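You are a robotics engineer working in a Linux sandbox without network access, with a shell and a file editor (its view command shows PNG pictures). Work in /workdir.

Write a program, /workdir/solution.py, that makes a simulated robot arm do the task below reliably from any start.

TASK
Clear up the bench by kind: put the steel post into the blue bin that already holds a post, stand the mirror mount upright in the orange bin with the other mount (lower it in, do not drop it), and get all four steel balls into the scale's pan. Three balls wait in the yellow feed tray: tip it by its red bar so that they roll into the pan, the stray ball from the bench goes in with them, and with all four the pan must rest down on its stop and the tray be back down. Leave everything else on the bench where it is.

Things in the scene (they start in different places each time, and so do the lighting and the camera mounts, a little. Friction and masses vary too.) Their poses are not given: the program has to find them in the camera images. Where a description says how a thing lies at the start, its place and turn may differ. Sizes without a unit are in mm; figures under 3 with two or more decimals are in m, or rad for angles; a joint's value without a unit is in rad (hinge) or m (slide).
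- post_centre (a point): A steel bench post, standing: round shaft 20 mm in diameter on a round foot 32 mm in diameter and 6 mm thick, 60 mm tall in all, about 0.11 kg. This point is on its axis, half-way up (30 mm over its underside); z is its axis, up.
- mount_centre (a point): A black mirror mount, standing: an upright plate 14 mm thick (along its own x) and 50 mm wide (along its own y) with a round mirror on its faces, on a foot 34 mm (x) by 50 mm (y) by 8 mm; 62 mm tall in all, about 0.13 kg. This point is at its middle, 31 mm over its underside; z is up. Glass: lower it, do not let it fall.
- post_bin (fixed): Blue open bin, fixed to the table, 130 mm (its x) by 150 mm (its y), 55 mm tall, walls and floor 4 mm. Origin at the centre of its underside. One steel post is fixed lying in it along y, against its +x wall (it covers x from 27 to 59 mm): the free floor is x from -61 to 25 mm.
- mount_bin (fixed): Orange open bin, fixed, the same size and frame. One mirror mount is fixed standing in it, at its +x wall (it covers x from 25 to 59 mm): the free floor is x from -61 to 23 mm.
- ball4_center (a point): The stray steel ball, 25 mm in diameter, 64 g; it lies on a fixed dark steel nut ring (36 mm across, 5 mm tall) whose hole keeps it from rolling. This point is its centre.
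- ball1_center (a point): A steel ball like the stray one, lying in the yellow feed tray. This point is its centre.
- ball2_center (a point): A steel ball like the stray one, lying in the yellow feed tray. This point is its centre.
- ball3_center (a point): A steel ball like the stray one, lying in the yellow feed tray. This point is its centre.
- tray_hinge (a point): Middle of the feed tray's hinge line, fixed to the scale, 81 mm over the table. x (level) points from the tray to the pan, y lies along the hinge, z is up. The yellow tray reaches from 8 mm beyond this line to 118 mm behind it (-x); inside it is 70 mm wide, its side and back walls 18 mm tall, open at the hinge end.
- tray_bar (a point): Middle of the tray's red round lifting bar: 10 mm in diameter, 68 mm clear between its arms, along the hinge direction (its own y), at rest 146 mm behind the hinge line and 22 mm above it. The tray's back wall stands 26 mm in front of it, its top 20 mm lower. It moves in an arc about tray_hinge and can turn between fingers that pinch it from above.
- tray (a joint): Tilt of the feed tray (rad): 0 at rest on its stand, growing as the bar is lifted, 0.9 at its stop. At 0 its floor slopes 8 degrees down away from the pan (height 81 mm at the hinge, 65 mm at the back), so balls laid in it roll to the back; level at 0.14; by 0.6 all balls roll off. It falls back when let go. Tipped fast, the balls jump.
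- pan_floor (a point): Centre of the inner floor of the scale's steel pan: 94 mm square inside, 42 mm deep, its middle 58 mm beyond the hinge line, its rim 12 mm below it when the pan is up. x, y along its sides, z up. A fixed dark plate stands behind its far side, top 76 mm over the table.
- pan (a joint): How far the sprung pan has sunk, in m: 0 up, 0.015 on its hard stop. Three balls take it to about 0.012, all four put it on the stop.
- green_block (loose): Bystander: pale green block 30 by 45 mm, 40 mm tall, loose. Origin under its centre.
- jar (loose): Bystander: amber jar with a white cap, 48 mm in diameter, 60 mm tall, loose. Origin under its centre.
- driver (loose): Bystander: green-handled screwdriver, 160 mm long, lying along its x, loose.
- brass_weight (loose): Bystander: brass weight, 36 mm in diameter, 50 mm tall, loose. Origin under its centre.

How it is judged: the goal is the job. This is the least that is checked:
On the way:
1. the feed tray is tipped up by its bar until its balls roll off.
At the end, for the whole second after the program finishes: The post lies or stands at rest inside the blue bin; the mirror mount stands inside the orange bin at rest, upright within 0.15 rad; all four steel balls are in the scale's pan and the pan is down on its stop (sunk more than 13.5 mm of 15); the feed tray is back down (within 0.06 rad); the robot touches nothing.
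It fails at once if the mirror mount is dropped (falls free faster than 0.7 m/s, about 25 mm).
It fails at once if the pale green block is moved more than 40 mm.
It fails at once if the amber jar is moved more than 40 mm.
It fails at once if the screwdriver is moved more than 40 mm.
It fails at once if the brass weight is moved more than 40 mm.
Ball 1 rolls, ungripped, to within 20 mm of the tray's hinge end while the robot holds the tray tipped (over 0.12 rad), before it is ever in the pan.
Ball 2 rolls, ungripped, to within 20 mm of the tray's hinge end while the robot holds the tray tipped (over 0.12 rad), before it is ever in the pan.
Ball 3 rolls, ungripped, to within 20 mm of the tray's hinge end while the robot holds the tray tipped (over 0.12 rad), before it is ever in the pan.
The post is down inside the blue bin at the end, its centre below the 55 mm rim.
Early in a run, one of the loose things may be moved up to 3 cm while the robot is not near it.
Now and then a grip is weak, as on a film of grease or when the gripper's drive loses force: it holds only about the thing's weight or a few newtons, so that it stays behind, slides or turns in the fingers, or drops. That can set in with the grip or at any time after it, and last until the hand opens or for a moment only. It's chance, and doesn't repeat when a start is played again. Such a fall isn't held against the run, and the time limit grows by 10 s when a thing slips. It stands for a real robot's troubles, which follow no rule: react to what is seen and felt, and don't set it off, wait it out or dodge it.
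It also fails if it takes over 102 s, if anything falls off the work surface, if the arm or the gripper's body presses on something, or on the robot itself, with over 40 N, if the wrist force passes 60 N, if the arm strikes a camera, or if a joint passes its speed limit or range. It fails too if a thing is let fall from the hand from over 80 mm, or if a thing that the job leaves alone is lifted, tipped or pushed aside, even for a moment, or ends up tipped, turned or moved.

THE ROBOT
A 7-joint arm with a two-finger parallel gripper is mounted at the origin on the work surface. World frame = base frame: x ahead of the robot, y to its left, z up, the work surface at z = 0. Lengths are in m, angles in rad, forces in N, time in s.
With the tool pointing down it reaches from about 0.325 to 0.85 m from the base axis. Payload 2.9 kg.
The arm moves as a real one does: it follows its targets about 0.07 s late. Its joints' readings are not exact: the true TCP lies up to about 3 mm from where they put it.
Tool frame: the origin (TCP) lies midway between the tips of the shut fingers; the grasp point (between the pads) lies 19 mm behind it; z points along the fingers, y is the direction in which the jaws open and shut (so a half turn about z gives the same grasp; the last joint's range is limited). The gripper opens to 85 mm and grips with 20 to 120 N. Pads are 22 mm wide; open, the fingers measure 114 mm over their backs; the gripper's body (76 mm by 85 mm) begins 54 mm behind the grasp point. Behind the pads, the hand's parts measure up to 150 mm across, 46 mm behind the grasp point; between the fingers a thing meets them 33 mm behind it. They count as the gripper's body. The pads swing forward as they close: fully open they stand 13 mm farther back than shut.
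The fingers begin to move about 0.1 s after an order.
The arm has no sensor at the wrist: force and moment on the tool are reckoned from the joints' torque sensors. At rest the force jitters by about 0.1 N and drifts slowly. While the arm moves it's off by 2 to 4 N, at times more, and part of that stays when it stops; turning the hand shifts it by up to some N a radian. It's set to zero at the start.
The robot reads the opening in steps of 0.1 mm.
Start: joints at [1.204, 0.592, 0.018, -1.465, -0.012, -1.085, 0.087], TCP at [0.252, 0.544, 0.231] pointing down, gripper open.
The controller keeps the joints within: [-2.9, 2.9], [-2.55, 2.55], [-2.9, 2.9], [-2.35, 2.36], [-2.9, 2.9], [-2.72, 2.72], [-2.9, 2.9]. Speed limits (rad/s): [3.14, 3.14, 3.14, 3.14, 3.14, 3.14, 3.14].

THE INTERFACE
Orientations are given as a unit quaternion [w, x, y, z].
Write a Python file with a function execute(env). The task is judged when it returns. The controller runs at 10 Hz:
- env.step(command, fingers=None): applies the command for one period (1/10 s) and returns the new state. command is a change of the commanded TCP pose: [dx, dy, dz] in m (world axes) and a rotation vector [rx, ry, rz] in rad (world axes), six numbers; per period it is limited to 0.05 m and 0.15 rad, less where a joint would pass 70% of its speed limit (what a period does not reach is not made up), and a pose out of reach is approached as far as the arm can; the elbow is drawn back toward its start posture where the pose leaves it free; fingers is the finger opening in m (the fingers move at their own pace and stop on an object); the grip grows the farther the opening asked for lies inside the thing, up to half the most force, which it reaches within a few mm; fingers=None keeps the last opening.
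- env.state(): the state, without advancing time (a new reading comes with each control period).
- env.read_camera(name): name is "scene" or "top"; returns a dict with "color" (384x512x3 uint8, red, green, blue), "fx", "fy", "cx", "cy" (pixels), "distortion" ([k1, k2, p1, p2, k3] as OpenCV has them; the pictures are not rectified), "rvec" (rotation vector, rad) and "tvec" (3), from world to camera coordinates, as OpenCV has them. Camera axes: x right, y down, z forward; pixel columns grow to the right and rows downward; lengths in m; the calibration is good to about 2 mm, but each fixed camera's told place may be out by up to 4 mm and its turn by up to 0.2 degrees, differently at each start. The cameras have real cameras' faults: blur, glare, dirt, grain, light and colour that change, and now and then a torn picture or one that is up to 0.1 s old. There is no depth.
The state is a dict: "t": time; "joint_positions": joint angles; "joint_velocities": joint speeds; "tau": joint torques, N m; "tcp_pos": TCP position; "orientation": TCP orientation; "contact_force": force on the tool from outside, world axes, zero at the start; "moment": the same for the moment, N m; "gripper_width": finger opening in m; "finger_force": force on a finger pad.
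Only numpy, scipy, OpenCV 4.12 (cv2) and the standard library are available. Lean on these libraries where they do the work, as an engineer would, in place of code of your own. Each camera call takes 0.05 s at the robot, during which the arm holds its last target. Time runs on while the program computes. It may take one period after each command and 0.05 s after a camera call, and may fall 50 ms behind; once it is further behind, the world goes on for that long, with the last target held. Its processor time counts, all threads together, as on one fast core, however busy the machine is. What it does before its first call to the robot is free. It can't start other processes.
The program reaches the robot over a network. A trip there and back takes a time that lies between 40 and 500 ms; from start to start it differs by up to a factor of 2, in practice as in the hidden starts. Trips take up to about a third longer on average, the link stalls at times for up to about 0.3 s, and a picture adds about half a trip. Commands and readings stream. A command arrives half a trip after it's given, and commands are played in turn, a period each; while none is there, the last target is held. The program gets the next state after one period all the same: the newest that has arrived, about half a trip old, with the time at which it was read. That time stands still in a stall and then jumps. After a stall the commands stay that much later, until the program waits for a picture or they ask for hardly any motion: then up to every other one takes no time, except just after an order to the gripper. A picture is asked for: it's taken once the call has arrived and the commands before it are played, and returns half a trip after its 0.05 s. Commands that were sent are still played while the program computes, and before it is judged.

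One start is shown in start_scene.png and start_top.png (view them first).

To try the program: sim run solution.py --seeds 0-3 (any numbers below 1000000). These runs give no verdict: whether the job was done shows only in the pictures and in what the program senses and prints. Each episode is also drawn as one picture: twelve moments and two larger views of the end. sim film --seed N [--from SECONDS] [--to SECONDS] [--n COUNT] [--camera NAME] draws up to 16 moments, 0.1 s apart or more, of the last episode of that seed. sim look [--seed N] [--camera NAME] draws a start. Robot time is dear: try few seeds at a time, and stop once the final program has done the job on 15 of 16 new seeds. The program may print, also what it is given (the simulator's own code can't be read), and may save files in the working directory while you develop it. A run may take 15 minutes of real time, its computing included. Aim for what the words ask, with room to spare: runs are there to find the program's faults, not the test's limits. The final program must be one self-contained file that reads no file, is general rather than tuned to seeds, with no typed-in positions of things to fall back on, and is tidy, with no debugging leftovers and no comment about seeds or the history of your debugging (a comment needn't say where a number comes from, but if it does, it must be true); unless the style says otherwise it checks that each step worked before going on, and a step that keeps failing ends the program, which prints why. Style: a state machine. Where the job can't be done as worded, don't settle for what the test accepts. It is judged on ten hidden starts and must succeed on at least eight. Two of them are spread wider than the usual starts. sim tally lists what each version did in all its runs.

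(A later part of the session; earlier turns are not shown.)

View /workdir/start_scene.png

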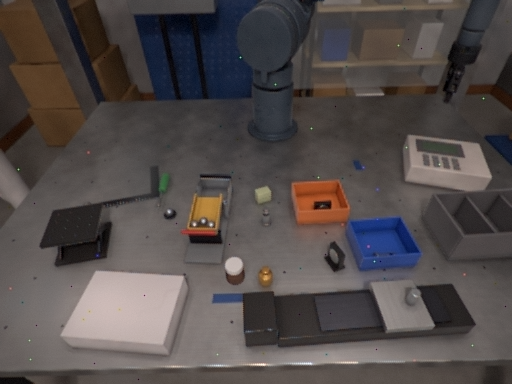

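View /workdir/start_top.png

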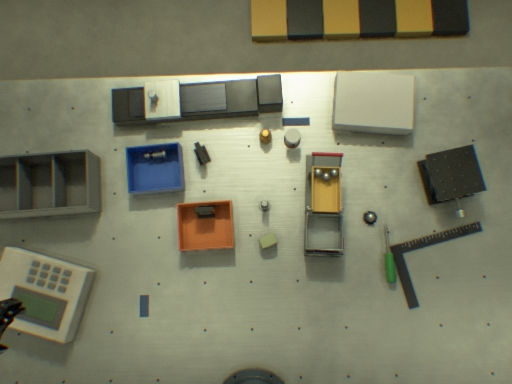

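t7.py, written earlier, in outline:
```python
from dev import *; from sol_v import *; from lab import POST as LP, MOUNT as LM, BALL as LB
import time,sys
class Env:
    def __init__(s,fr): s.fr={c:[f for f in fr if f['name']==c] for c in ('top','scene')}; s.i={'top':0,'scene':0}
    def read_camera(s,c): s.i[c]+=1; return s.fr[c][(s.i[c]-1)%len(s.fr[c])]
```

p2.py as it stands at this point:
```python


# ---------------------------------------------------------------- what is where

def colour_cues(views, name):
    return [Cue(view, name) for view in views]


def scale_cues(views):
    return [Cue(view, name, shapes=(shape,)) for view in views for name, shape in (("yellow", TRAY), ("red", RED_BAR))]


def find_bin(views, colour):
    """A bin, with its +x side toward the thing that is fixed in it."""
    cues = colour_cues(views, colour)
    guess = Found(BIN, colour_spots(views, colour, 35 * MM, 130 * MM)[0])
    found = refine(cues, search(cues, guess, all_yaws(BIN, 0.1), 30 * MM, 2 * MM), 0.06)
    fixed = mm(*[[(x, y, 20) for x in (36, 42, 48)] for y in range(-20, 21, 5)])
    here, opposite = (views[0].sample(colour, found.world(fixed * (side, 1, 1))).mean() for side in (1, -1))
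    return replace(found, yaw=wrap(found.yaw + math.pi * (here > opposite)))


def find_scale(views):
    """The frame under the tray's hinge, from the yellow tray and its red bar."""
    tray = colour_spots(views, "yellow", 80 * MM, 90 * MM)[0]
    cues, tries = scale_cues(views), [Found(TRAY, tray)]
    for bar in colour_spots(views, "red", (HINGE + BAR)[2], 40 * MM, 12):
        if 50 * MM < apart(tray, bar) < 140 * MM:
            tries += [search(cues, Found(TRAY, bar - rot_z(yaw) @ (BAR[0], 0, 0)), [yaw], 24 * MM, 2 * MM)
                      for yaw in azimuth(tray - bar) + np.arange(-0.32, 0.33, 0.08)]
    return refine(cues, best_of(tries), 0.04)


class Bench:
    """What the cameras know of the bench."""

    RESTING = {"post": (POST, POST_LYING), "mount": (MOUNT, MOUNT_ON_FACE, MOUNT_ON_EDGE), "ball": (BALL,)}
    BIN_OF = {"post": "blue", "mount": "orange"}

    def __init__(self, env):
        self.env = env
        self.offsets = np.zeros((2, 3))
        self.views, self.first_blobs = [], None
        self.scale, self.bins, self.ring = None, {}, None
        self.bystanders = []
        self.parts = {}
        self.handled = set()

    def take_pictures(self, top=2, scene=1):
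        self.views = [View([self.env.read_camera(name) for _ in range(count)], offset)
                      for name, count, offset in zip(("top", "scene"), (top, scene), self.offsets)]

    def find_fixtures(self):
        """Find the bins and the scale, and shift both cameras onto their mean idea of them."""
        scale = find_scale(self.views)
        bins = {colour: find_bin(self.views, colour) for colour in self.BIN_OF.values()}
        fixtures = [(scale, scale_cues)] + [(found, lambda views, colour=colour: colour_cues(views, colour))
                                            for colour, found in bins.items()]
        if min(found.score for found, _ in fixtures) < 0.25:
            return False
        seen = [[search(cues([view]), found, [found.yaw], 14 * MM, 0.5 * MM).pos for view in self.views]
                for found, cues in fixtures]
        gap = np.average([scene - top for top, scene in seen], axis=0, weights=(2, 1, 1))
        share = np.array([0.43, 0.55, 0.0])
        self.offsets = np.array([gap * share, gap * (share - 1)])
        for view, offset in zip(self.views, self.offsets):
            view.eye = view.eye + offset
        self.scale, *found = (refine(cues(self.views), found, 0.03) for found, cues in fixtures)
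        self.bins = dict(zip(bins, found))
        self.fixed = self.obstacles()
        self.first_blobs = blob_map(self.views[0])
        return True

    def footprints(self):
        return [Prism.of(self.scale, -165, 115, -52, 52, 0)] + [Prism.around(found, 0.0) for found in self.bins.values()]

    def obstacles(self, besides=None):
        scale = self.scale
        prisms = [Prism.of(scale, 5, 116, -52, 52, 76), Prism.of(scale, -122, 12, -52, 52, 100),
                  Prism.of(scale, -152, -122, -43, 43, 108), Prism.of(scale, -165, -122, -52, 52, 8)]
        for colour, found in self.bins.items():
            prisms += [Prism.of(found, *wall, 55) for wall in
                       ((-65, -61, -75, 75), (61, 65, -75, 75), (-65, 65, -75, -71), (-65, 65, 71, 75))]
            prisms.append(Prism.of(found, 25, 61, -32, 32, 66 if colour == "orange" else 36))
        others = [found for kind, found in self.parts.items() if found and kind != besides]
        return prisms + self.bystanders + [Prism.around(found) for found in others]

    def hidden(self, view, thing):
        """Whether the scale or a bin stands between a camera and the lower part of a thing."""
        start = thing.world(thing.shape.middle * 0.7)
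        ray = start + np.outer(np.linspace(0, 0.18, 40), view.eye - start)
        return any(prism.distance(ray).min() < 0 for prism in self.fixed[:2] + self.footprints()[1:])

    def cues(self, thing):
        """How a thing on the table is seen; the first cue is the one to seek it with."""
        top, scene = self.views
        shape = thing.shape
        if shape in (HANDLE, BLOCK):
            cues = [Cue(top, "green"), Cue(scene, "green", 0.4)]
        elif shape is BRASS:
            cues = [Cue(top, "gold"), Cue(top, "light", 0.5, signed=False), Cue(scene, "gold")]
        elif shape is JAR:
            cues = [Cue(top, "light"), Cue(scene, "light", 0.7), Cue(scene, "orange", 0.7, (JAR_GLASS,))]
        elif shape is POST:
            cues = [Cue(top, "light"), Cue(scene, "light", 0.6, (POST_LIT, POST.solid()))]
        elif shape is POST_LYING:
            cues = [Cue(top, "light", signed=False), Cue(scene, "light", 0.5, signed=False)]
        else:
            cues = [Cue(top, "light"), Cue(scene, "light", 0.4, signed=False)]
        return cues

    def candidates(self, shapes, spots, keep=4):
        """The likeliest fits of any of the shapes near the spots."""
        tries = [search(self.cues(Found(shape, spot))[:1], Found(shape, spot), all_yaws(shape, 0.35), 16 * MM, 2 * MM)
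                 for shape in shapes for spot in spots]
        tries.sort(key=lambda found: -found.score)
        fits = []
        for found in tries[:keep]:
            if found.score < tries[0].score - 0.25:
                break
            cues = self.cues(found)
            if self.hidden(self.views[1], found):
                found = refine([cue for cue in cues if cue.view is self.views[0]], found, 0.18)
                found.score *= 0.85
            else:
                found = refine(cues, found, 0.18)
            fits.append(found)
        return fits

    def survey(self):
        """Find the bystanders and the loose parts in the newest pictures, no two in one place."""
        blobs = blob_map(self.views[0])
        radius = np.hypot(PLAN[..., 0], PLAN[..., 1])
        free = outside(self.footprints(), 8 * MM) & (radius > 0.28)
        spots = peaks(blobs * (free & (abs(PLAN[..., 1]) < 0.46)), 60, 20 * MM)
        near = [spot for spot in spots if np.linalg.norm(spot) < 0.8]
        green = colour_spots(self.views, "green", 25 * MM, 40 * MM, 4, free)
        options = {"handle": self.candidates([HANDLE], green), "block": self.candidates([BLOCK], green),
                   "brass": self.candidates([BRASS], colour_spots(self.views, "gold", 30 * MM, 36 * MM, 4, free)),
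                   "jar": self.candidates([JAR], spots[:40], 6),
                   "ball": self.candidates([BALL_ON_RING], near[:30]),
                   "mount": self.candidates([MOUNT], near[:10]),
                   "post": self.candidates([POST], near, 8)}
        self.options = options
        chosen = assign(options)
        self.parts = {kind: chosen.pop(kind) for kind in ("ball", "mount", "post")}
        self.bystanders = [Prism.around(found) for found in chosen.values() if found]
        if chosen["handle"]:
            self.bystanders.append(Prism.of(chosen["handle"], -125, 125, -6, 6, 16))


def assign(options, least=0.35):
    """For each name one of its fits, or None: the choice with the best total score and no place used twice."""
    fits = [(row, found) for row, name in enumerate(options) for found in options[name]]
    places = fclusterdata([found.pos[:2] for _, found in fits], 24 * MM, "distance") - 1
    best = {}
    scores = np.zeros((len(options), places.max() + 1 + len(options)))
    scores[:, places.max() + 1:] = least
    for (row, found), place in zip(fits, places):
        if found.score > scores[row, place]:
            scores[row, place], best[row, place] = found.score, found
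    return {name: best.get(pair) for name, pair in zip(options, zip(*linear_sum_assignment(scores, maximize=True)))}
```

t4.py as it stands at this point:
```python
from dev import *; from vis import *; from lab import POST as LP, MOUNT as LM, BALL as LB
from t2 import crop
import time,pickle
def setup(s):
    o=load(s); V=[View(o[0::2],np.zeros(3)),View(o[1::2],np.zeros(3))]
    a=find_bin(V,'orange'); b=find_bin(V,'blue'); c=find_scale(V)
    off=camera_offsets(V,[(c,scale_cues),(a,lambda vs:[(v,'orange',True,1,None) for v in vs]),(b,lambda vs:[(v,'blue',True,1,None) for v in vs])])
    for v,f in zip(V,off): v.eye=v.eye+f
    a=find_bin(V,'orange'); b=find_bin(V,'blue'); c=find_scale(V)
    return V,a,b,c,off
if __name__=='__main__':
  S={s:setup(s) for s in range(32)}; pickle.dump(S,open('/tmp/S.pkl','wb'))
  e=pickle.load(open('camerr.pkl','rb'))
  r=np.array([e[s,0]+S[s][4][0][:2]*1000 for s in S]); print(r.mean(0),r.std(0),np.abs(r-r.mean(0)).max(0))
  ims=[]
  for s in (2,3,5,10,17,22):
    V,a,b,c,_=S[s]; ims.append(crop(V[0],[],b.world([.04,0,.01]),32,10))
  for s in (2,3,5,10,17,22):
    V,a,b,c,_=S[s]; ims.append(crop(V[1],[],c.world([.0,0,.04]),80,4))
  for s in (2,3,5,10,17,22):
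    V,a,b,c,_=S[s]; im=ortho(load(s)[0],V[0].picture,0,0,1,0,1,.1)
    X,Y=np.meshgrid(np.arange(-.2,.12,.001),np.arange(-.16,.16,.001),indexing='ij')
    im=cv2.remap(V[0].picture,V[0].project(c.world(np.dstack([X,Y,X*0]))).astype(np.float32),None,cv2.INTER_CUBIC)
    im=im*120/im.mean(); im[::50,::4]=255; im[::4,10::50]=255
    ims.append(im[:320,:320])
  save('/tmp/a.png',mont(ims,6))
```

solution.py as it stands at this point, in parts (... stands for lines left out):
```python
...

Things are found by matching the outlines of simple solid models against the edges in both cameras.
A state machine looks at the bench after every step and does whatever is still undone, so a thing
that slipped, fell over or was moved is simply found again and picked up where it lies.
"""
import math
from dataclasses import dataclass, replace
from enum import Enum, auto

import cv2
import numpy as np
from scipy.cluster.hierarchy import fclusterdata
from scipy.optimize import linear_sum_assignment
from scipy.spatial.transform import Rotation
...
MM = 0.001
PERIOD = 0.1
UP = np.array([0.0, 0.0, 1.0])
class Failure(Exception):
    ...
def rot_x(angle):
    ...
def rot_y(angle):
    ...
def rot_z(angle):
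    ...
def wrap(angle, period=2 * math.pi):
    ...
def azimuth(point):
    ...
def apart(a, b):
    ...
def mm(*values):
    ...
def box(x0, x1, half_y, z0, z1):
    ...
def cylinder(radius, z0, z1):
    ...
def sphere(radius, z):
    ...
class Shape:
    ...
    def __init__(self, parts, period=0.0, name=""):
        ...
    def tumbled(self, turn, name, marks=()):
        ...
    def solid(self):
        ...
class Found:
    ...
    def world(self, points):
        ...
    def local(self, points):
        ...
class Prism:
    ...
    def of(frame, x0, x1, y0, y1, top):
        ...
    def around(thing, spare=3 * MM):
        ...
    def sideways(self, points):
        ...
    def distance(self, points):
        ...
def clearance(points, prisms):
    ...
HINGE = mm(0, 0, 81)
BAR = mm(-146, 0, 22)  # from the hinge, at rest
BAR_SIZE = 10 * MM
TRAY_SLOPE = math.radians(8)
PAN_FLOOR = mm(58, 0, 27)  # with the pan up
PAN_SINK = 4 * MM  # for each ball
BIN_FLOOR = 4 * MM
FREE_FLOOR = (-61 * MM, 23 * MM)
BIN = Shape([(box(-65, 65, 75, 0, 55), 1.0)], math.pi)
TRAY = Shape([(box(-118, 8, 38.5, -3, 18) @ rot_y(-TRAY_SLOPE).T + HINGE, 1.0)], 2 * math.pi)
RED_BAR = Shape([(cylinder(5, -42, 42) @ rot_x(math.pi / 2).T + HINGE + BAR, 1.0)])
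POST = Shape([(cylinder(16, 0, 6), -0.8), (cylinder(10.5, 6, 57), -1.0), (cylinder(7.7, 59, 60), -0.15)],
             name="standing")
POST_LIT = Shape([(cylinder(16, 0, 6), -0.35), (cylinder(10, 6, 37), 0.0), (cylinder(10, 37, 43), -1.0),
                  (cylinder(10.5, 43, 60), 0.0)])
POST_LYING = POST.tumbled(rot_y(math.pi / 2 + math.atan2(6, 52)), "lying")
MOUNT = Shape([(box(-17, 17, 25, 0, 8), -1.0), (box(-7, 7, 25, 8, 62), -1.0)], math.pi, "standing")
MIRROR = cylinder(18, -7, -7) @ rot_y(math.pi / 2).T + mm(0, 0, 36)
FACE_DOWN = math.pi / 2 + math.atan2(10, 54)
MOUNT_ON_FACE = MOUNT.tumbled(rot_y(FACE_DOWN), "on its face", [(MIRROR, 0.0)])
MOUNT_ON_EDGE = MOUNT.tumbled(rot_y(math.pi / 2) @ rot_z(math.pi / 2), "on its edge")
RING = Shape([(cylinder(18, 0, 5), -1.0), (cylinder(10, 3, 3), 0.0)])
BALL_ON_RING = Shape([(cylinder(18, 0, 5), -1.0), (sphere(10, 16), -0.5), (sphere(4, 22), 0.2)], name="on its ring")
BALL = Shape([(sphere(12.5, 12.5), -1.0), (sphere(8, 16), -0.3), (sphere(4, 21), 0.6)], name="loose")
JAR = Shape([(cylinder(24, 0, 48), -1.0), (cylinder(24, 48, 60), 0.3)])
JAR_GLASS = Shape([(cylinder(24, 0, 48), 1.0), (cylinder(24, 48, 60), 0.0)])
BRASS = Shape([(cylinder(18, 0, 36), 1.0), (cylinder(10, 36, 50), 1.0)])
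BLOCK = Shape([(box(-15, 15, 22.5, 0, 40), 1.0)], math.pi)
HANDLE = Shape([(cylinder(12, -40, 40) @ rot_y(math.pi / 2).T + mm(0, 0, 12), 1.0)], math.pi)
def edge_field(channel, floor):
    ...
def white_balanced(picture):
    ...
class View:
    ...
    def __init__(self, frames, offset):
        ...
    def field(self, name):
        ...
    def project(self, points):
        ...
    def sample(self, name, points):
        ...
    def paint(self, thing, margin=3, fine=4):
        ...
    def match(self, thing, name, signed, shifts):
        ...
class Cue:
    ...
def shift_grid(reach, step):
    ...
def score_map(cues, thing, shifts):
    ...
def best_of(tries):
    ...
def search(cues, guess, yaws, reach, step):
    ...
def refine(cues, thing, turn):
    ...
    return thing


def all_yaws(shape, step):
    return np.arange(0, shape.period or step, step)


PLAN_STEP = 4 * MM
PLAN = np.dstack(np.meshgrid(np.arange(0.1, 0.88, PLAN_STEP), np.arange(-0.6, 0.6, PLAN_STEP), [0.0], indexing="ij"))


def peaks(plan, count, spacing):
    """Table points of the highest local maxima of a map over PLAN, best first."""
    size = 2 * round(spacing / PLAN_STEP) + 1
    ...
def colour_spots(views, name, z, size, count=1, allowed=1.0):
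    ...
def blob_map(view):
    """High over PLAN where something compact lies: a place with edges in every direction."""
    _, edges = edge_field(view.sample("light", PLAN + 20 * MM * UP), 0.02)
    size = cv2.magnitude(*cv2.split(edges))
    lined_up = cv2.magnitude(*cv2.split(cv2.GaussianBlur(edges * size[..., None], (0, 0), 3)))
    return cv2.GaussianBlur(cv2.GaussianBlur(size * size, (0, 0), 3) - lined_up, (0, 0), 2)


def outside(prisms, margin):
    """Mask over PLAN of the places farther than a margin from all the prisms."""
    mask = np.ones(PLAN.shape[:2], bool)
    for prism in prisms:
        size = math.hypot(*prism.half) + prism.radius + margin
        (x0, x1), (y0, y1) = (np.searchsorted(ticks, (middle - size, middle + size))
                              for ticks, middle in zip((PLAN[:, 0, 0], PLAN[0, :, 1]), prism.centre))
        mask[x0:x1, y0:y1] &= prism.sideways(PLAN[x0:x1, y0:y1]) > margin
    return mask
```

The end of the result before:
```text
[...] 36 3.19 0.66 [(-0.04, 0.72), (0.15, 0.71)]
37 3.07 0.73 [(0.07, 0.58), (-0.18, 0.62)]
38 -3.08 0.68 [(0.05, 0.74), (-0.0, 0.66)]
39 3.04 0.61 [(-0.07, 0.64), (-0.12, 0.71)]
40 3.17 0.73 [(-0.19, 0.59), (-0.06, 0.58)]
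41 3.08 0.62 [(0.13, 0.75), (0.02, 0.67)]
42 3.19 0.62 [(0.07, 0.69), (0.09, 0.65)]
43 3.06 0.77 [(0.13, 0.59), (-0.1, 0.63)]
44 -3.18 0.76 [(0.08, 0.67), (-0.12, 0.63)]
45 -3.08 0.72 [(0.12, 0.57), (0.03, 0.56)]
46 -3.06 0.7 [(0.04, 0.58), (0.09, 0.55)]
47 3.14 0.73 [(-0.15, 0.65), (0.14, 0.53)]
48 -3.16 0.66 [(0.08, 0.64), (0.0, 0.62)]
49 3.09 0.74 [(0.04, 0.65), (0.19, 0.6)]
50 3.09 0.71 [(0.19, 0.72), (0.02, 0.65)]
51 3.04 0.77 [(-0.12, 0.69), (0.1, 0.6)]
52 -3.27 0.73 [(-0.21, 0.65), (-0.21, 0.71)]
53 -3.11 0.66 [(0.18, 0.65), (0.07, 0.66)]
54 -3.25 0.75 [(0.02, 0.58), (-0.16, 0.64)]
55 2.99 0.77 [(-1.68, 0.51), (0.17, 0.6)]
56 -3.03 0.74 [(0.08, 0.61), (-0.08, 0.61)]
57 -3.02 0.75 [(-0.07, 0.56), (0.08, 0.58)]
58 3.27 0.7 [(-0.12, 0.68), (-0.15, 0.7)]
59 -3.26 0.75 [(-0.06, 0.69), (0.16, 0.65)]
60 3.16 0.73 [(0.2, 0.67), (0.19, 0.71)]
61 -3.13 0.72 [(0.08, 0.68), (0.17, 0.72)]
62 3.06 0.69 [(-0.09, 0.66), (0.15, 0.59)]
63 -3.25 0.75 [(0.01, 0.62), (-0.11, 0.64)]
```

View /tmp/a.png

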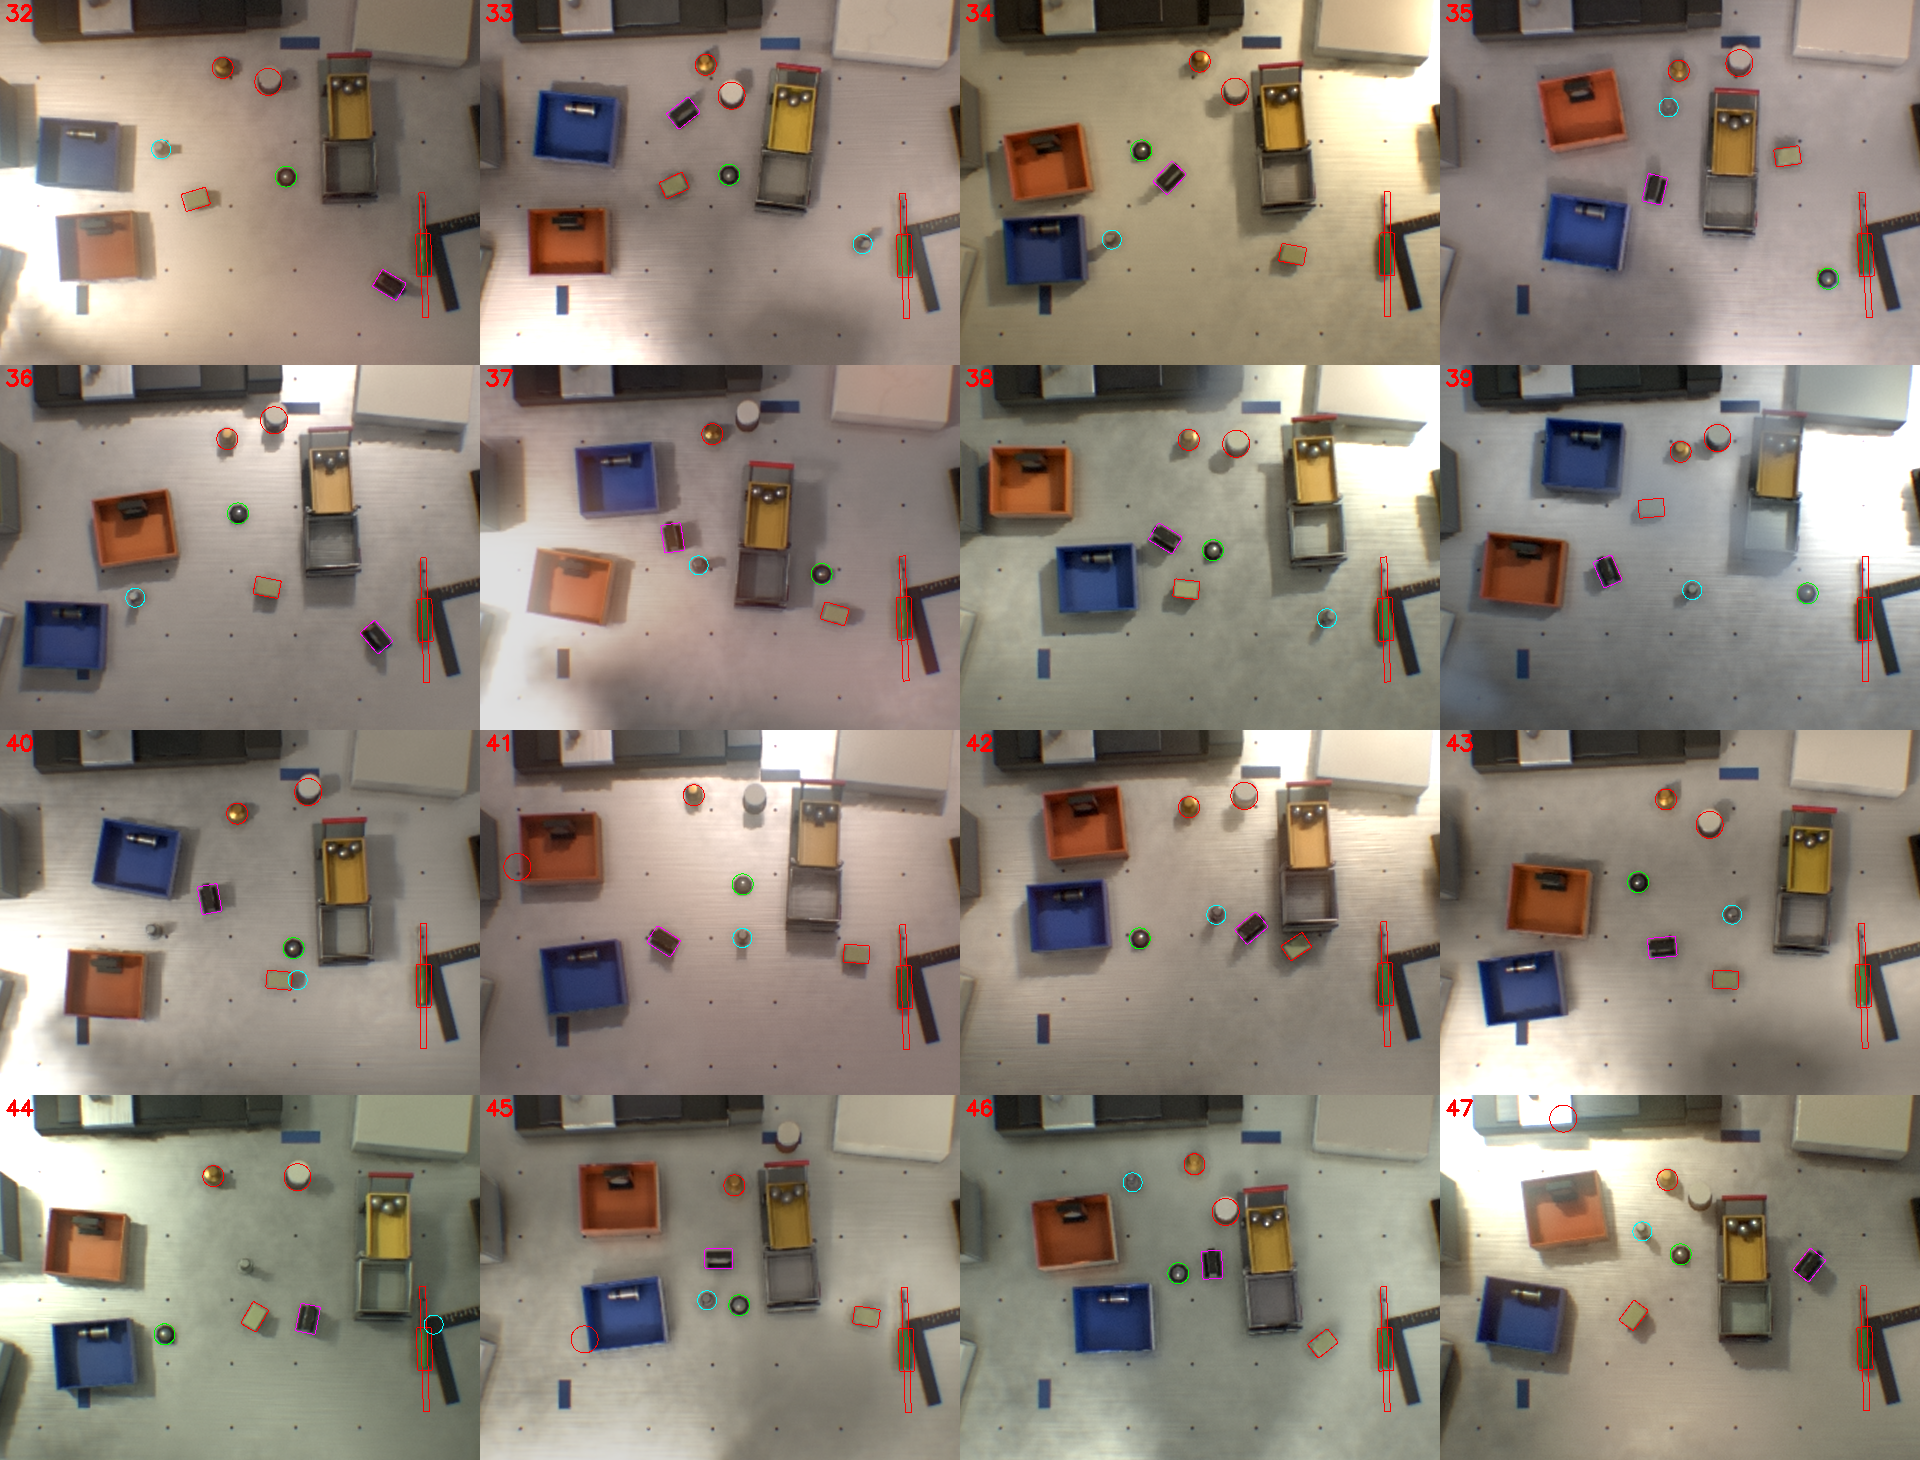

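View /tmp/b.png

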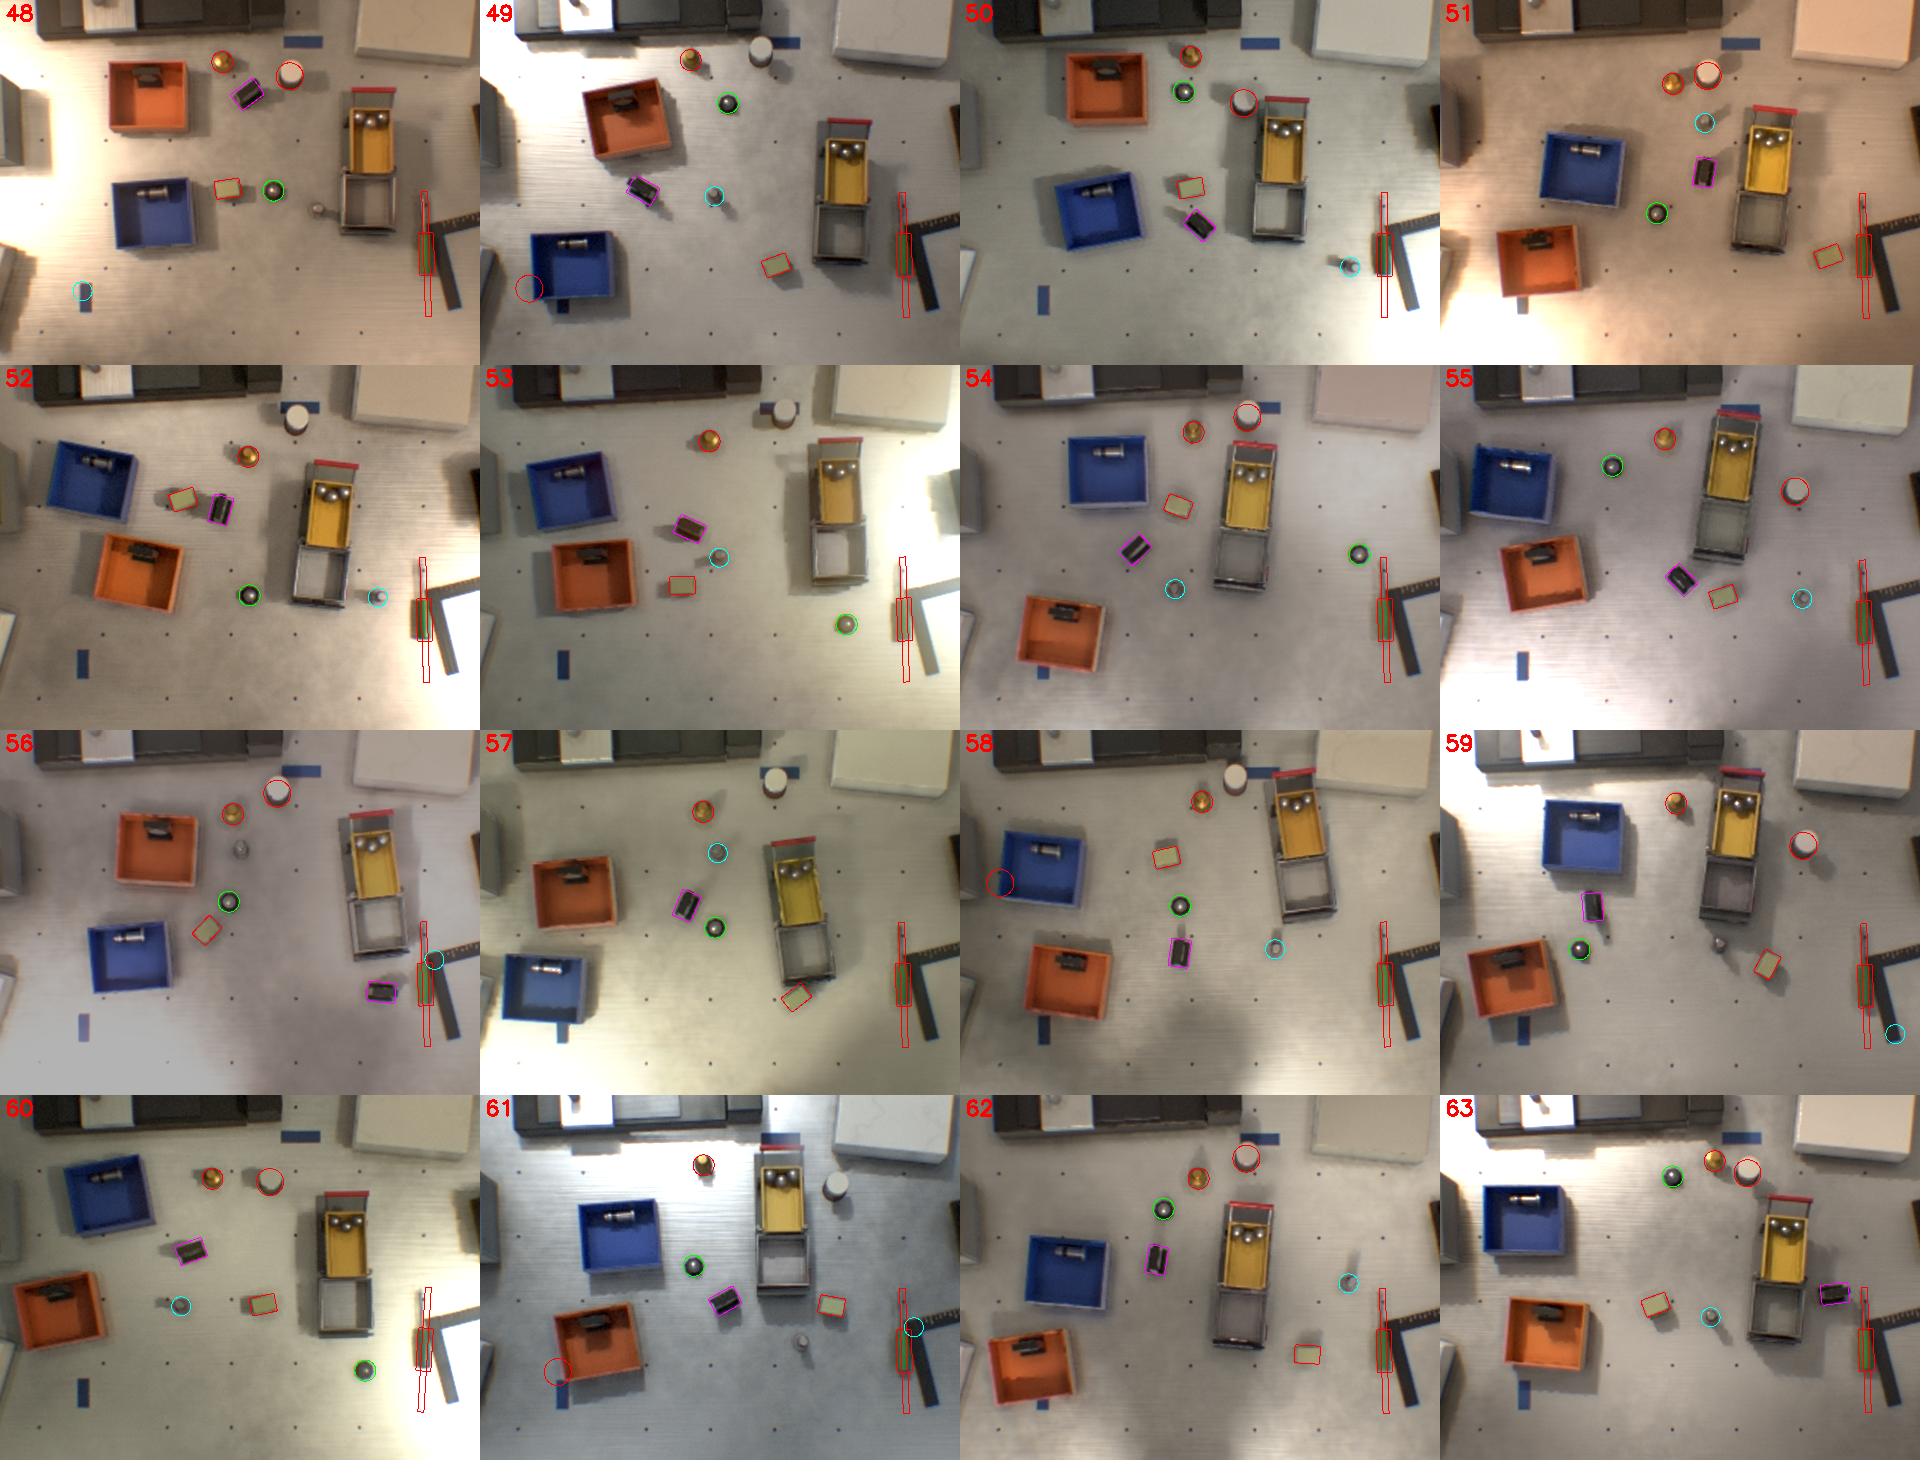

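```bash
cd /workdir; python3 - <<'E'
s=open('solution.py').read()
s=s.replace('''def outside(prisms''','''def sweep(cues, shape, allowed, tile=25):
    """A round shape's score all over PLAN, worked out in tiles because its look changes with its place."""
    scores = np.zeros(PLAN.shape[:2], np.float32)
    for row in range(0, PLAN.shape[0], tile):
        for column in range(0, PLAN.shape[1], tile):
            part = np.s_[row:row + tile, column:column + tile]
            if allowed[part].any():
                centre = PLAN[part].mean((0, 1))
                scores[part] = score_map(cues, Found(shape, centre), PLAN[part] - centre)
    return scores * allowed


def outside(prisms''').replace("PLAN_STEP = 4 * MM","PLAN_STEP = 3 * MM").replace("tile=25","tile=33")
s=s.replace("edges * size[..., None], (0, 0), 3)","edges * size[..., None], (0, 0), 4)").replace("size * size, (0, 0), 3) - lined_up, (0, 0), 2)","size * size, (0, 0), 4) - lined_up, (0, 0), 2.5)")
open('solution.py','w').write(s)
s=open('p2.py').read()
a=s.index('def find_bin'); b=s.index('class Bench')
s=s[:a]+'''def seen_by_each(views, cues, guesses, reach):
    """Of the guessed poses the one that fits best, as each camera sees it: they disagree by some mm."""
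    tries = [[search(cues([view]), guess, [guess.yaw], reach, 2 * MM) for view in views] for guess in guesses]
    best = max(tries, key=lambda pair: sum(found.score for found in pair))
    return [refine(cues([view]), found, 0.04) for view, found in zip(views, best)]


def bin_guesses(views, colour):
    spot = colour_spots(views, colour, 35 * MM, 130 * MM)[0]
    return [Found(BIN, spot, yaw) for yaw in all_yaws(BIN, 0.1)]


def scale_guesses(views):
    """Frames under the tray's hinge, from the yellow tray and a red bar near it."""
    tray = colour_spots(views, "yellow", 80 * MM, 90 * MM)[0]
    bars = colour_spots(views, "red", (HINGE + BAR)[2], 40 * MM, 3, outside([Prism(tray, 0, np.zeros(2), 0)], 50 * MM)
                        & ~outside([Prism(tray, 0, np.zeros(2), 0)], 140 * MM))
    return [Found(TRAY, bar - rot_z(yaw) @ (BAR[0], 0, 0), yaw)
            for bar in bars for yaw in azimuth(tray - bar) + np.arange(-0.32, 0.33, 0.08)]


def facing_its_part(view, colour, found):
    """A bin, turned so that its +x side is where the thing fixed in it hides the colour."""
    fixed = mm(*[[(x, y, 20) for x in (36, 42, 48)] for y in range(-20, 21, 5)])
    here, opposite = (view.sample(colour, found.world(fixed * (side, 1, 1))).mean() for side in (1, -1))
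    return replace(found, yaw=wrap(found.yaw + math.pi * (here > opposite)))


'''+s[b:]
a=s.index('        scale = find_scale'); b=s.index('        self.fixed = ')
s=s[:a]+'''        views, colours = self.views, list(self.BIN_OF.values())
        cues = [scale_cues] + [partial(colour_cues, name=colour) for colour in colours]
        guesses = [scale_guesses(views)] + [bin_guesses(views, colour) for colour in colours]
        seen = [seen_by_each(views, *fixture, 28 * MM) for fixture in zip(cues, guesses)]
        gaps = np.array([scene.pos - top.pos for top, scene in seen])
        gap = (np.median(gaps, axis=0) + gaps[0]) / 2
        if np.linalg.norm(gap) > 25 * MM or min(top.score + scene.score for top, scene in seen) < 0.7:
            return False
        self.offsets = np.array([gap * TOP_SHARE, gap * (TOP_SHARE - 1)])
        for view, offset in zip(views, self.offsets):
            view.eye = view.eye + offset
        self.scale, *bins = (refine(cue(views), replace(top, pos=top.pos + self.offsets[0]), 0.04)
                             for cue, (top, _) in zip(cues, seen))
        self.bins = {colour: facing_its_part(views[0], colour, found) for colour, found in zip(colours, bins)}
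'''+s[b:]
s=s.replace('def colour_cues','TOP_SHARE = np.array([0.43, 0.55, 0.0])  # of the two cameras\' disagreement, put down to the top one\n\n\ndef colour_cues',1)
open('p2.py','w').write(s)
E
sed -i 's/^from enum import Enum, auto/from enum import Enum, auto\nfrom functools import partial/' solution.py
cat solution.py p2.py > sol_v.py; cat > t9.py <<'E'
from t7 import *
det=pickle.load(open('det.pkl','rb'))
lab={s:{'post':LP[s]*(1,1,0),'ball':LB[s]*(1,1,0),'mount':LM[s]*(1,1,0)} if s<32 else det[s] for s in range(64)}
for s,(u,v) in {40:(154,930),44:(246,1266),48:(318,209),56:(241,849),59:(1719,944),61:(801,1342)}.items(): lab[s]['post']=np.array([.88-(v%365)*.002,.46-(u%480)*.002,0])
pickle.dump(lab,open('lab.pkl','wb'))
B={}
for s in range(64):
    b=Bench(Env(load(s))); b.take_pictures(2,2); t=time.time(); ok=b.find_fixtures(); dt=time.time()-t; b.take_pictures(); b.env=None; B[s]=b
    if not ok or max(abs(x.yaw) for x in b.bins.values())>.25 or abs(wrap(b.scale.yaw-math.pi))>.2: print('BAD',s)
print(dt)
e=pickle.load(open('camerr.pkl','rb')); r=np.array([e[s,0]+B[s].offsets[0][:2]*1000 for s in range(32)]); print(r.mean(0),r.std(0))
pickle.dump(B,open('/tmp/B.pkl','wb'))
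E
python3 t9.py; cat > t10.py <<'E'
from t7 import *
B=pickle.load(open('/tmp/B.pkl','rb')); lab=pickle.load(open('lab.pkl','rb'))
Z=np.zeros((1,1,3))
HEAD=Shape([(cylinder(7.7,59,60),1.)])
def sectors(v,th,n=6):
    patch,counts,corner=v.paint(th); w=edge_field(patch,.05)[0]*counts[...,None]
    h,wd=patch.shape; e=v.field('light')[0][corner[1]:corner[1]+h,corner[0]:corner[0]+wd]
    ang=np.arctan2(w[...,1],w[...,0]); out=[]
    for k in range(n):
        m=np.maximum(np.cos(ang-k*2*np.pi/n),0)**2
        out.append((m*(w*e).sum(2)).sum()/(m*(w*w).sum(2)).sum())
    return np.array(out)
rows=[]
for s,b in B.items():
    top,sc=b.views
    r=np.hypot(PLAN[...,0],PLAN[...,1]); free=outside(b.footprints(),12*MM)&(r>.28)&(r<.8)&(abs(PLAN[...,1])<.46)
    t=time.time(); m=sweep([Cue(top,'light')],POST,free); dt=time.time()-t
    for i,p in enumerate(peaks(m,20,20*MM)):
        f=refine([Cue(top,'light')],Found(POST,p),0)
        d=apart(f.pos,lab[s]['post']); kind=1 if d<.012 else 2 if apart(f.pos,lab[s]['ball'])<.02 else 3 if apart(f.pos,lab[s]['mount'])<.035 else 0
        if .012<=d<.03: continue
        g=lambda v,sh,r: search([Cue(v,'light')],replace(f,shape=sh),[0],r*MM,MM).score
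        se=sectors(top,f); sh=sectors(top,replace(f,shape=HEAD))
        G=f.pos+shift_grid(.012,.003)+(0,0,.02)
        col=[top.sample(c,G).mean() for c in ('blue','green','gold')]
        rows.append((s,kind,i,*f.pos[:2],f.score,g(top,HEAD,1),g(sc,POST_LIT,3),g(sc,POST.solid(),3),b.hidden(sc,f),se.min()/np.abs(se).mean(),sh.min()/np.abs(se).mean(),se.mean(),*col))
print(dt)
R=np.array(rows,float); pickle.dump(R,open('R.pkl','wb'))
np.set_printoptions(precision=2,suppress=True,linewidth=200,threshold=100000)
print('s kind rank x y top head lit dark hid secmin headmin slope blue green gold'); T=R[R[:,1]==1]; print(len(T)); print(T)
F=R[R[:,1]==0]; print(F[np.argsort(-(F[:,5]+.5*F[:,6]+.3*F[:,10]))[:30]])
E
python3 t10.py
```

```text
BAD 4
BAD 37
BAD 55
0.5871984958648682
[3.08798791 0.21664363] [1.79438398 1.99100514]
0.05669999122619629
s kind rank x y top head lit dark hid secmin headmin slope blue green gold
64
[[ 0.    1.    0.    0.43 -0.12  0.87  0.55  0.62  0.33  0.    0.92  0.17  0.57  0.02  0.    0.  ]
 [ 1.    1.    0.    0.53  0.08  0.79  0.44  0.38  0.87  0.    0.96 -0.19  0.42  0.03  0.    0.  ]
 [ 2.    1.    2.    0.55  0.08  0.78  0.03  0.69  0.33  0.    0.83 -0.6   0.53  0.01  0.    0.01]
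 [ 3.    1.    0.    0.54  0.14  0.82  0.07  0.63  0.26  0.    0.84 -0.59  0.58  0.    0.    0.03]
 [ 4.    1.    0.    0.59  0.16  0.89  0.14  0.62  0.81  0.    0.94 -0.53  0.55  0.03  0.    0.  ]
 [ 5.    1.    0.    0.45  0.05  0.85  0.07  0.59  0.48  0.    0.89 -0.56  0.61  0.03  0.    0.  ]
 [ 6.    1.    0.    0.63  0.08  0.83  0.48  0.51  0.77  0.    0.89  0.    0.46  0.01  0.    0.  ]
 [ 7.    1.    0.    0.33 -0.3   0.86  0.28  0.71  0.37  0.    0.94 -0.47  0.6   0.01  0.    0.03]
 [ 8.    1.    0.    0.52 -0.01  0.8   0.53  0.75  0.19  0.    0.84 -0.18  0.52  0.01  0.    0.  ]
 [ 9.    1.    0.    0.48 -0.12  0.74  0.72  0.73  0.45  0.    0.9   0.29  0.45  0.02  0.    0.  ]
 [10.    1.    0.    0.67  0.    0.84  0.37  0.45  0.77  0.    0.91 -0.27  0.58  0.03  0.    0.  ]
 [11.    1.    0.    0.53 -0.15  0.76  0.49  0.29  0.71  0.    0.78 -0.18  0.38  0.04  0.    0.  ]
 [12.    1.    0.    0.45 -0.3   0.8   0.04  0.63  0.19  0.    0.75 -0.58  0.58  0.02  0.    0.01]
 [13.    1.    1.    0.43 -0.07  0.74  0.58  0.06  0.09  0.    0.8   0.18  0.4   0.    0.01  0.01]
 [14.    1.    0.    0.53  0.15  0.87  0.15  0.37 -0.1   0.    0.94 -0.46  0.65  0.01  0.    0.01]
 [15.    1.    0.    0.52  0.01  0.86  0.47  0.62  0.39  0.    0.9  -0.19  0.57  0.    0.01  0.01]
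 [16.    1.    2.    0.52 -0.01  0.73  0.45  0.51  0.01  0.    0.62 -0.22  0.45  0.    0.02  0.01]
 [17.    1.    0.    0.41 -0.17  0.87  0.53  0.74  0.73  0.    0.77  0.2   0.57  0.01  0.    0.01]
 [18.    1.    0.    0.44 -0.31  0.81  0.43  0.67  0.61  0.    0.94 -0.33  0.48  0.03  0.    0.  ]
 [19.    1.    1.    0.47 -0.09  0.83  0.2   0.76  0.62  0.    0.82 -0.51  0.6   0.    0.    0.03]
 [20.    1.    0.    0.45 -0.34  0.82  0.32  0.37  0.78  0.    0.92 -0.3   0.61  0.08  0.    0.  ]
 [21.    1.    2.    0.4  -0.15  0.75  0.92  0.13 -0.05  1.    0.83  0.85  0.59  0.02  0.    0.01]
 [22.    1.    0.    0.51  0.09  0.82  0.01  0.65  0.38  0.    0.76 -0.69  0.51  0.01  0.    0.  ]
 [23.    1.    1.    0.62 -0.01  0.82 -0.07  0.72  0.44  0.    0.84 -0.69  0.54  0.    0.    0.09]
 [24.    1.    0.    0.63  0.13  0.82  0.19  0.56  0.24  0.    0.82 -0.37  0.63  0.01  0.    0.  ]
 [25.    1.    0.    0.54 -0.13  0.81  0.28  0.72  0.54  0.    0.93 -0.34  0.59  0.01  0.    0.  ]
 [26.    1.    0.    0.39 -0.2   0.82  0.25  0.52  0.65  0.    0.65 -0.46  0.52  0.04  0.    0.  ]
 [27.    1.    5.    0.49 -0.27  0.68  0.22  0.63  0.24  0.    0.7  -0.32  0.43  0.01  0.01  0.01]
 [28.    1.    0.    0.53  0.15  0.85  0.27  0.73  0.27  0.    0.95 -0.46  0.55  0.    0.    0.  ]
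 [29.    1.    0.    0.56 -0.01  0.77  0.07  0.56  0.2   0.    0.69 -0.59  0.53  0.01  0.    0.  ]
 [30.    1.    9.    0.47  0.15  0.61  0.47  0.66  0.29  0.    0.77 -0.28  0.41  0.    0.    0.02]
 [31.    1.    1.    0.53  0.08  0.76  0.67  0.32  0.36  0.    0.81  0.5   0.43  0.    0.    0.02]
 [32.    1.    0.    0.58  0.14  0.83 -0.07  0.57  0.82  0.    0.77 -0.77  0.51  0.    0.    0.05]
 [33.    1.    0.    0.39 -0.3   0.88  0.38  0.68  0.86  0.    0.94 -0.23  0.59  0.01  0.01  0.01]
 [34.    1.    0.    0.4   0.16  0.87  0.19  0.7   0.52  0.    0.86 -0.49  0.62  0.    0.    0.02]
 [35.    1.    0.    0.66  0.    0.86  0.31  0.37  0.76  0.    0.91 -0.16  0.49  0.    0.01  0.  ]
 [36.    1.    2.    0.42  0.19  0.79  0.61  0.43  0.12  0.    0.83  0.01  0.51  0.01  0.01  0.01]
 [37.    1.    0.    0.48  0.03  0.81 -0.1   0.67  0.71  0.    0.78 -0.86  0.6   0.    0.    0.04]
 [38.    1.    0.    0.38 -0.27  0.75  0.16  0.41  0.29  0.    0.87 -0.38  0.5   0.02  0.    0.01]
 [39.    1.    0.    0.43 -0.04  0.87  0.53  0.69  0.12  0.    0.9   0.21  0.59  0.    0.02  0.01]
 [40.    1.    0.    0.48  0.15  0.81  0.02  0.27  0.04  0.    0.81 -0.68  0.6   0.01  0.    0.01]
 [41.    1.    1.    0.47 -0.06  0.86  0.04  0.73  0.57  0.    0.92 -0.5   0.6   0.    0.    0.05]
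 [42.    1.    0.    0.51 -0.05  0.83 -0.01  0.56  0.11  0.    0.91 -0.59  0.62  0.    0.    0.  ]
 [43.    1.    0.    0.51 -0.12  0.85  0.41  0.69  0.87  0.    0.86 -0.13  0.6   0.01  0.    0.  ]
 [44.    1.    3.    0.54 -0.03  0.67  0.37  0.64  0.38  0.    0.7  -0.18  0.4   0.    0.01  0.01]
 [45.    1.    0.    0.47  0.01  0.86  0.03  0.25  0.66  0.    0.94 -0.56  0.57  0.01  0.    0.  ]
 [46.    1.    0.    0.71  0.12  0.77 -0.2   0.54  0.75  0.    0.92 -0.87  0.42  0.03  0.    0.  ]
 [47.    1.    0.    0.61  0.06  0.78  0.25  0.52  0.45  0.    0.77 -0.33  0.52  0.    0.01  0.03]
 [48.    1.    2.    0.46 -0.17  0.64  0.64  0.67  0.43  0.    0.77  0.13  0.37  0.    0.    0.01]
 [49.    1.    2.    0.49 -0.01  0.85  0.18  0.68  0.42  0.    0.91 -0.47  0.65  0.    0.    0.02]
 [50.    1.    0.    0.35 -0.32  0.76  0.04  0.57  0.81  0.    0.94 -0.5   0.61  0.05  0.    0.  ]
 [51.    1.    0.    0.63 -0.07  0.84  0.59  0.47  0.46  0.    0.93 -0.13  0.55  0.    0.01  0.  ]
 [52.    1.    0.    0.42 -0.29  0.83  0.34  0.63  0.36  0.    0.89 -0.16  0.62  0.06  0.    0.  ]
 [53.    1.    1.    0.5  -0.02  0.81  0.19  0.72  0.67  0.    0.81 -0.49  0.51  0.    0.    0.03]
 [54.    1.    0.    0.43  0.03  0.83  0.48  0.43  0.89  0.    0.8   0.15  0.51  0.01  0.    0.  ]
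 [55.    1.    0.    0.41 -0.26  0.84  0.18  0.82  0.27  0.    0.92 -0.55  0.46  0.01  0.01  0.01]
 [56.    1.    0.    0.64 -0.02  0.7   0.7   0.35  0.52  0.    0.9   0.27  0.39  0.    0.01  0.  ]
 [57.    1.    0.    0.63 -0.01  0.81  0.07  0.71  0.82  0.    0.91 -0.63  0.49  0.02  0.    0.  ]
 [58.    1.    0.    0.44 -0.17  0.82  0.48  0.39  0.81  0.    0.95 -0.1   0.55  0.02  0.    0.  ]
 [59.    1.    3.    0.45 -0.1   0.68  0.74 -0.12 -0.    0.    0.62  0.62  0.46  0.01  0.    0.  ]
 [60.    1.    1.    0.46  0.1   0.92  0.26  0.82  0.64  0.    0.9  -0.37  0.67  0.01  0.    0.  ]
 [61.    1.    2.    0.39 -0.18  0.67  0.68  0.18 -0.17  0.    0.82  0.29  0.35  0.    0.    0.01]
 [62.    1.    0.    0.5  -0.32  0.84  0.33  0.56  0.83  0.    0.88 -0.41  0.55  0.03  0.    0.  ]
 [63.    1.    0.    0.44 -0.08  0.83  0.41  0.49  0.07  0.    0.93 -0.13  0.58  0.    0.01  0.01]]
[[36.    0.    1.    0.73  0.01  0.83  0.61  0.54  0.35  0.    0.74 -0.03  0.65  0.    0.    0.14]
 [41.    0.    2.    0.75  0.03  0.82  0.56  0.66  0.44  0.    0.84 -0.27  0.66  0.    0.    0.15]
 [21.    0.    1.    0.7   0.    0.75  0.73  0.57  0.27  0.    0.76  0.19  0.71  0.    0.    0.31]
 [ 7.    0.    3.    0.75 -0.03  0.72  0.72  0.54  0.17  0.    0.86  0.24  0.62  0.    0.    0.32]
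 [61.    0.    0.    0.74  0.01  0.84  0.49  0.68  0.45  0.    0.84 -0.22  0.94  0.    0.    0.23]
 [14.    0.    1.    0.72 -0.03  0.77  0.58  0.3   0.09  0.    0.86  0.09  0.66  0.    0.    0.34]
 [27.    0.    0.    0.73  0.01  0.84  0.48  0.37  0.32  0.    0.79 -0.23  0.69  0.    0.    0.38]
 [22.    0.    1.    0.76  0.02  0.77  0.63  0.55  0.36  0.    0.76  0.24  0.7   0.    0.    0.35]
 [31.    0.    0.    0.27  0.3   0.79  0.47  0.54  0.3   1.    0.91 -0.06  0.58  0.19  0.    0.  ]
 [23.    0.    2.    0.7  -0.    0.82  0.31  0.43  0.3   0.    0.8  -0.29  0.58  0.    0.    0.32]
 [47.    0.    1.    0.71  0.    0.78  0.45  0.52  0.39  0.    0.63 -0.26  0.52  0.    0.    0.26]
 [24.    0.    5.    0.47  0.05  0.65  0.62  0.25  0.34  0.    0.77  0.09  0.37  0.    0.06  0.1 ]
 [52.    0.    1.    0.48 -0.38  0.73  0.39 -0.1   0.41  0.    0.89 -0.29  0.39  0.03  0.    0.01]
 [41.    0.    6.    0.73 -0.09  0.62  0.55  0.16 -0.15  0.    0.95 -0.03  0.39  0.01  0.01  0.01]
 [49.    0.    1.    0.27  0.3   0.81  0.27  0.42  0.11  1.    0.75 -0.48  0.76  0.28  0.    0.  ]
 [48.    0.    0.    0.27  0.3   0.72  0.51  0.16  0.34  0.    0.67  0.04  0.56  0.2   0.    0.  ]
 [36.    0.    4.    0.76 -0.09  0.64  0.54  0.08 -0.23  0.    0.87 -0.06  0.53  0.01  0.    0.01]
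 [49.    0.    0.    0.76  0.04  0.83  0.15  0.4   0.5   0.    0.86 -0.39  0.75  0.    0.    0.34]
 [28.    0.    2.    0.29  0.31  0.74  0.35 -0.2  -0.04  1.    0.84 -0.44  0.55  0.22  0.    0.  ]
 [50.    0.    5.    0.48 -0.38  0.66  0.47 -0.11  0.36  0.    0.89 -0.12  0.36  0.03  0.    0.01]
 [11.    0.    1.    0.26  0.3   0.71  0.47  0.46  0.12  1.    0.67 -0.13  0.38  0.17  0.    0.  ]
 [58.    0.   14.    0.61  0.06  0.54  0.68  0.46  0.35  0.    0.91  0.3   0.21  0.    0.04  0.08]
 [ 8.    0.    7.    0.48 -0.39  0.63  0.49 -0.2   0.2   0.    0.88 -0.13  0.35  0.03  0.    0.01]
 [14.    0.    5.    0.72 -0.1   0.64  0.54  0.14  0.13  0.    0.76 -0.05  0.53  0.01  0.    0.02]
 [41.    0.    3.    0.29  0.3   0.78  0.19  0.35 -0.02  1.    0.87 -0.62  0.56  0.15  0.    0.  ]
 [55.    0.    1.    0.29  0.3   0.73  0.46  0.17  0.27  0.    0.59  0.01  0.58  0.2   0.    0.  ]
 [35.    0.    1.    0.27  0.3   0.69  0.54  0.36  0.39  0.    0.57  0.17  0.52  0.23  0.    0.  ]
 [53.    0.   14.    0.8  -0.11  0.68  0.46  0.02  0.22  0.    0.72 -0.11  0.56  0.11  0.    0.  ]
 [12.    0.    3.    0.27  0.3   0.7   0.49  0.3   0.31  0.    0.62  0.07  0.54  0.25  0.    0.  ]
 [51.    0.    5.    0.37 -0.3   0.59  0.64  0.18 -0.01  0.    0.73  0.15  0.24  0.    0.06  0.1 ]]
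```

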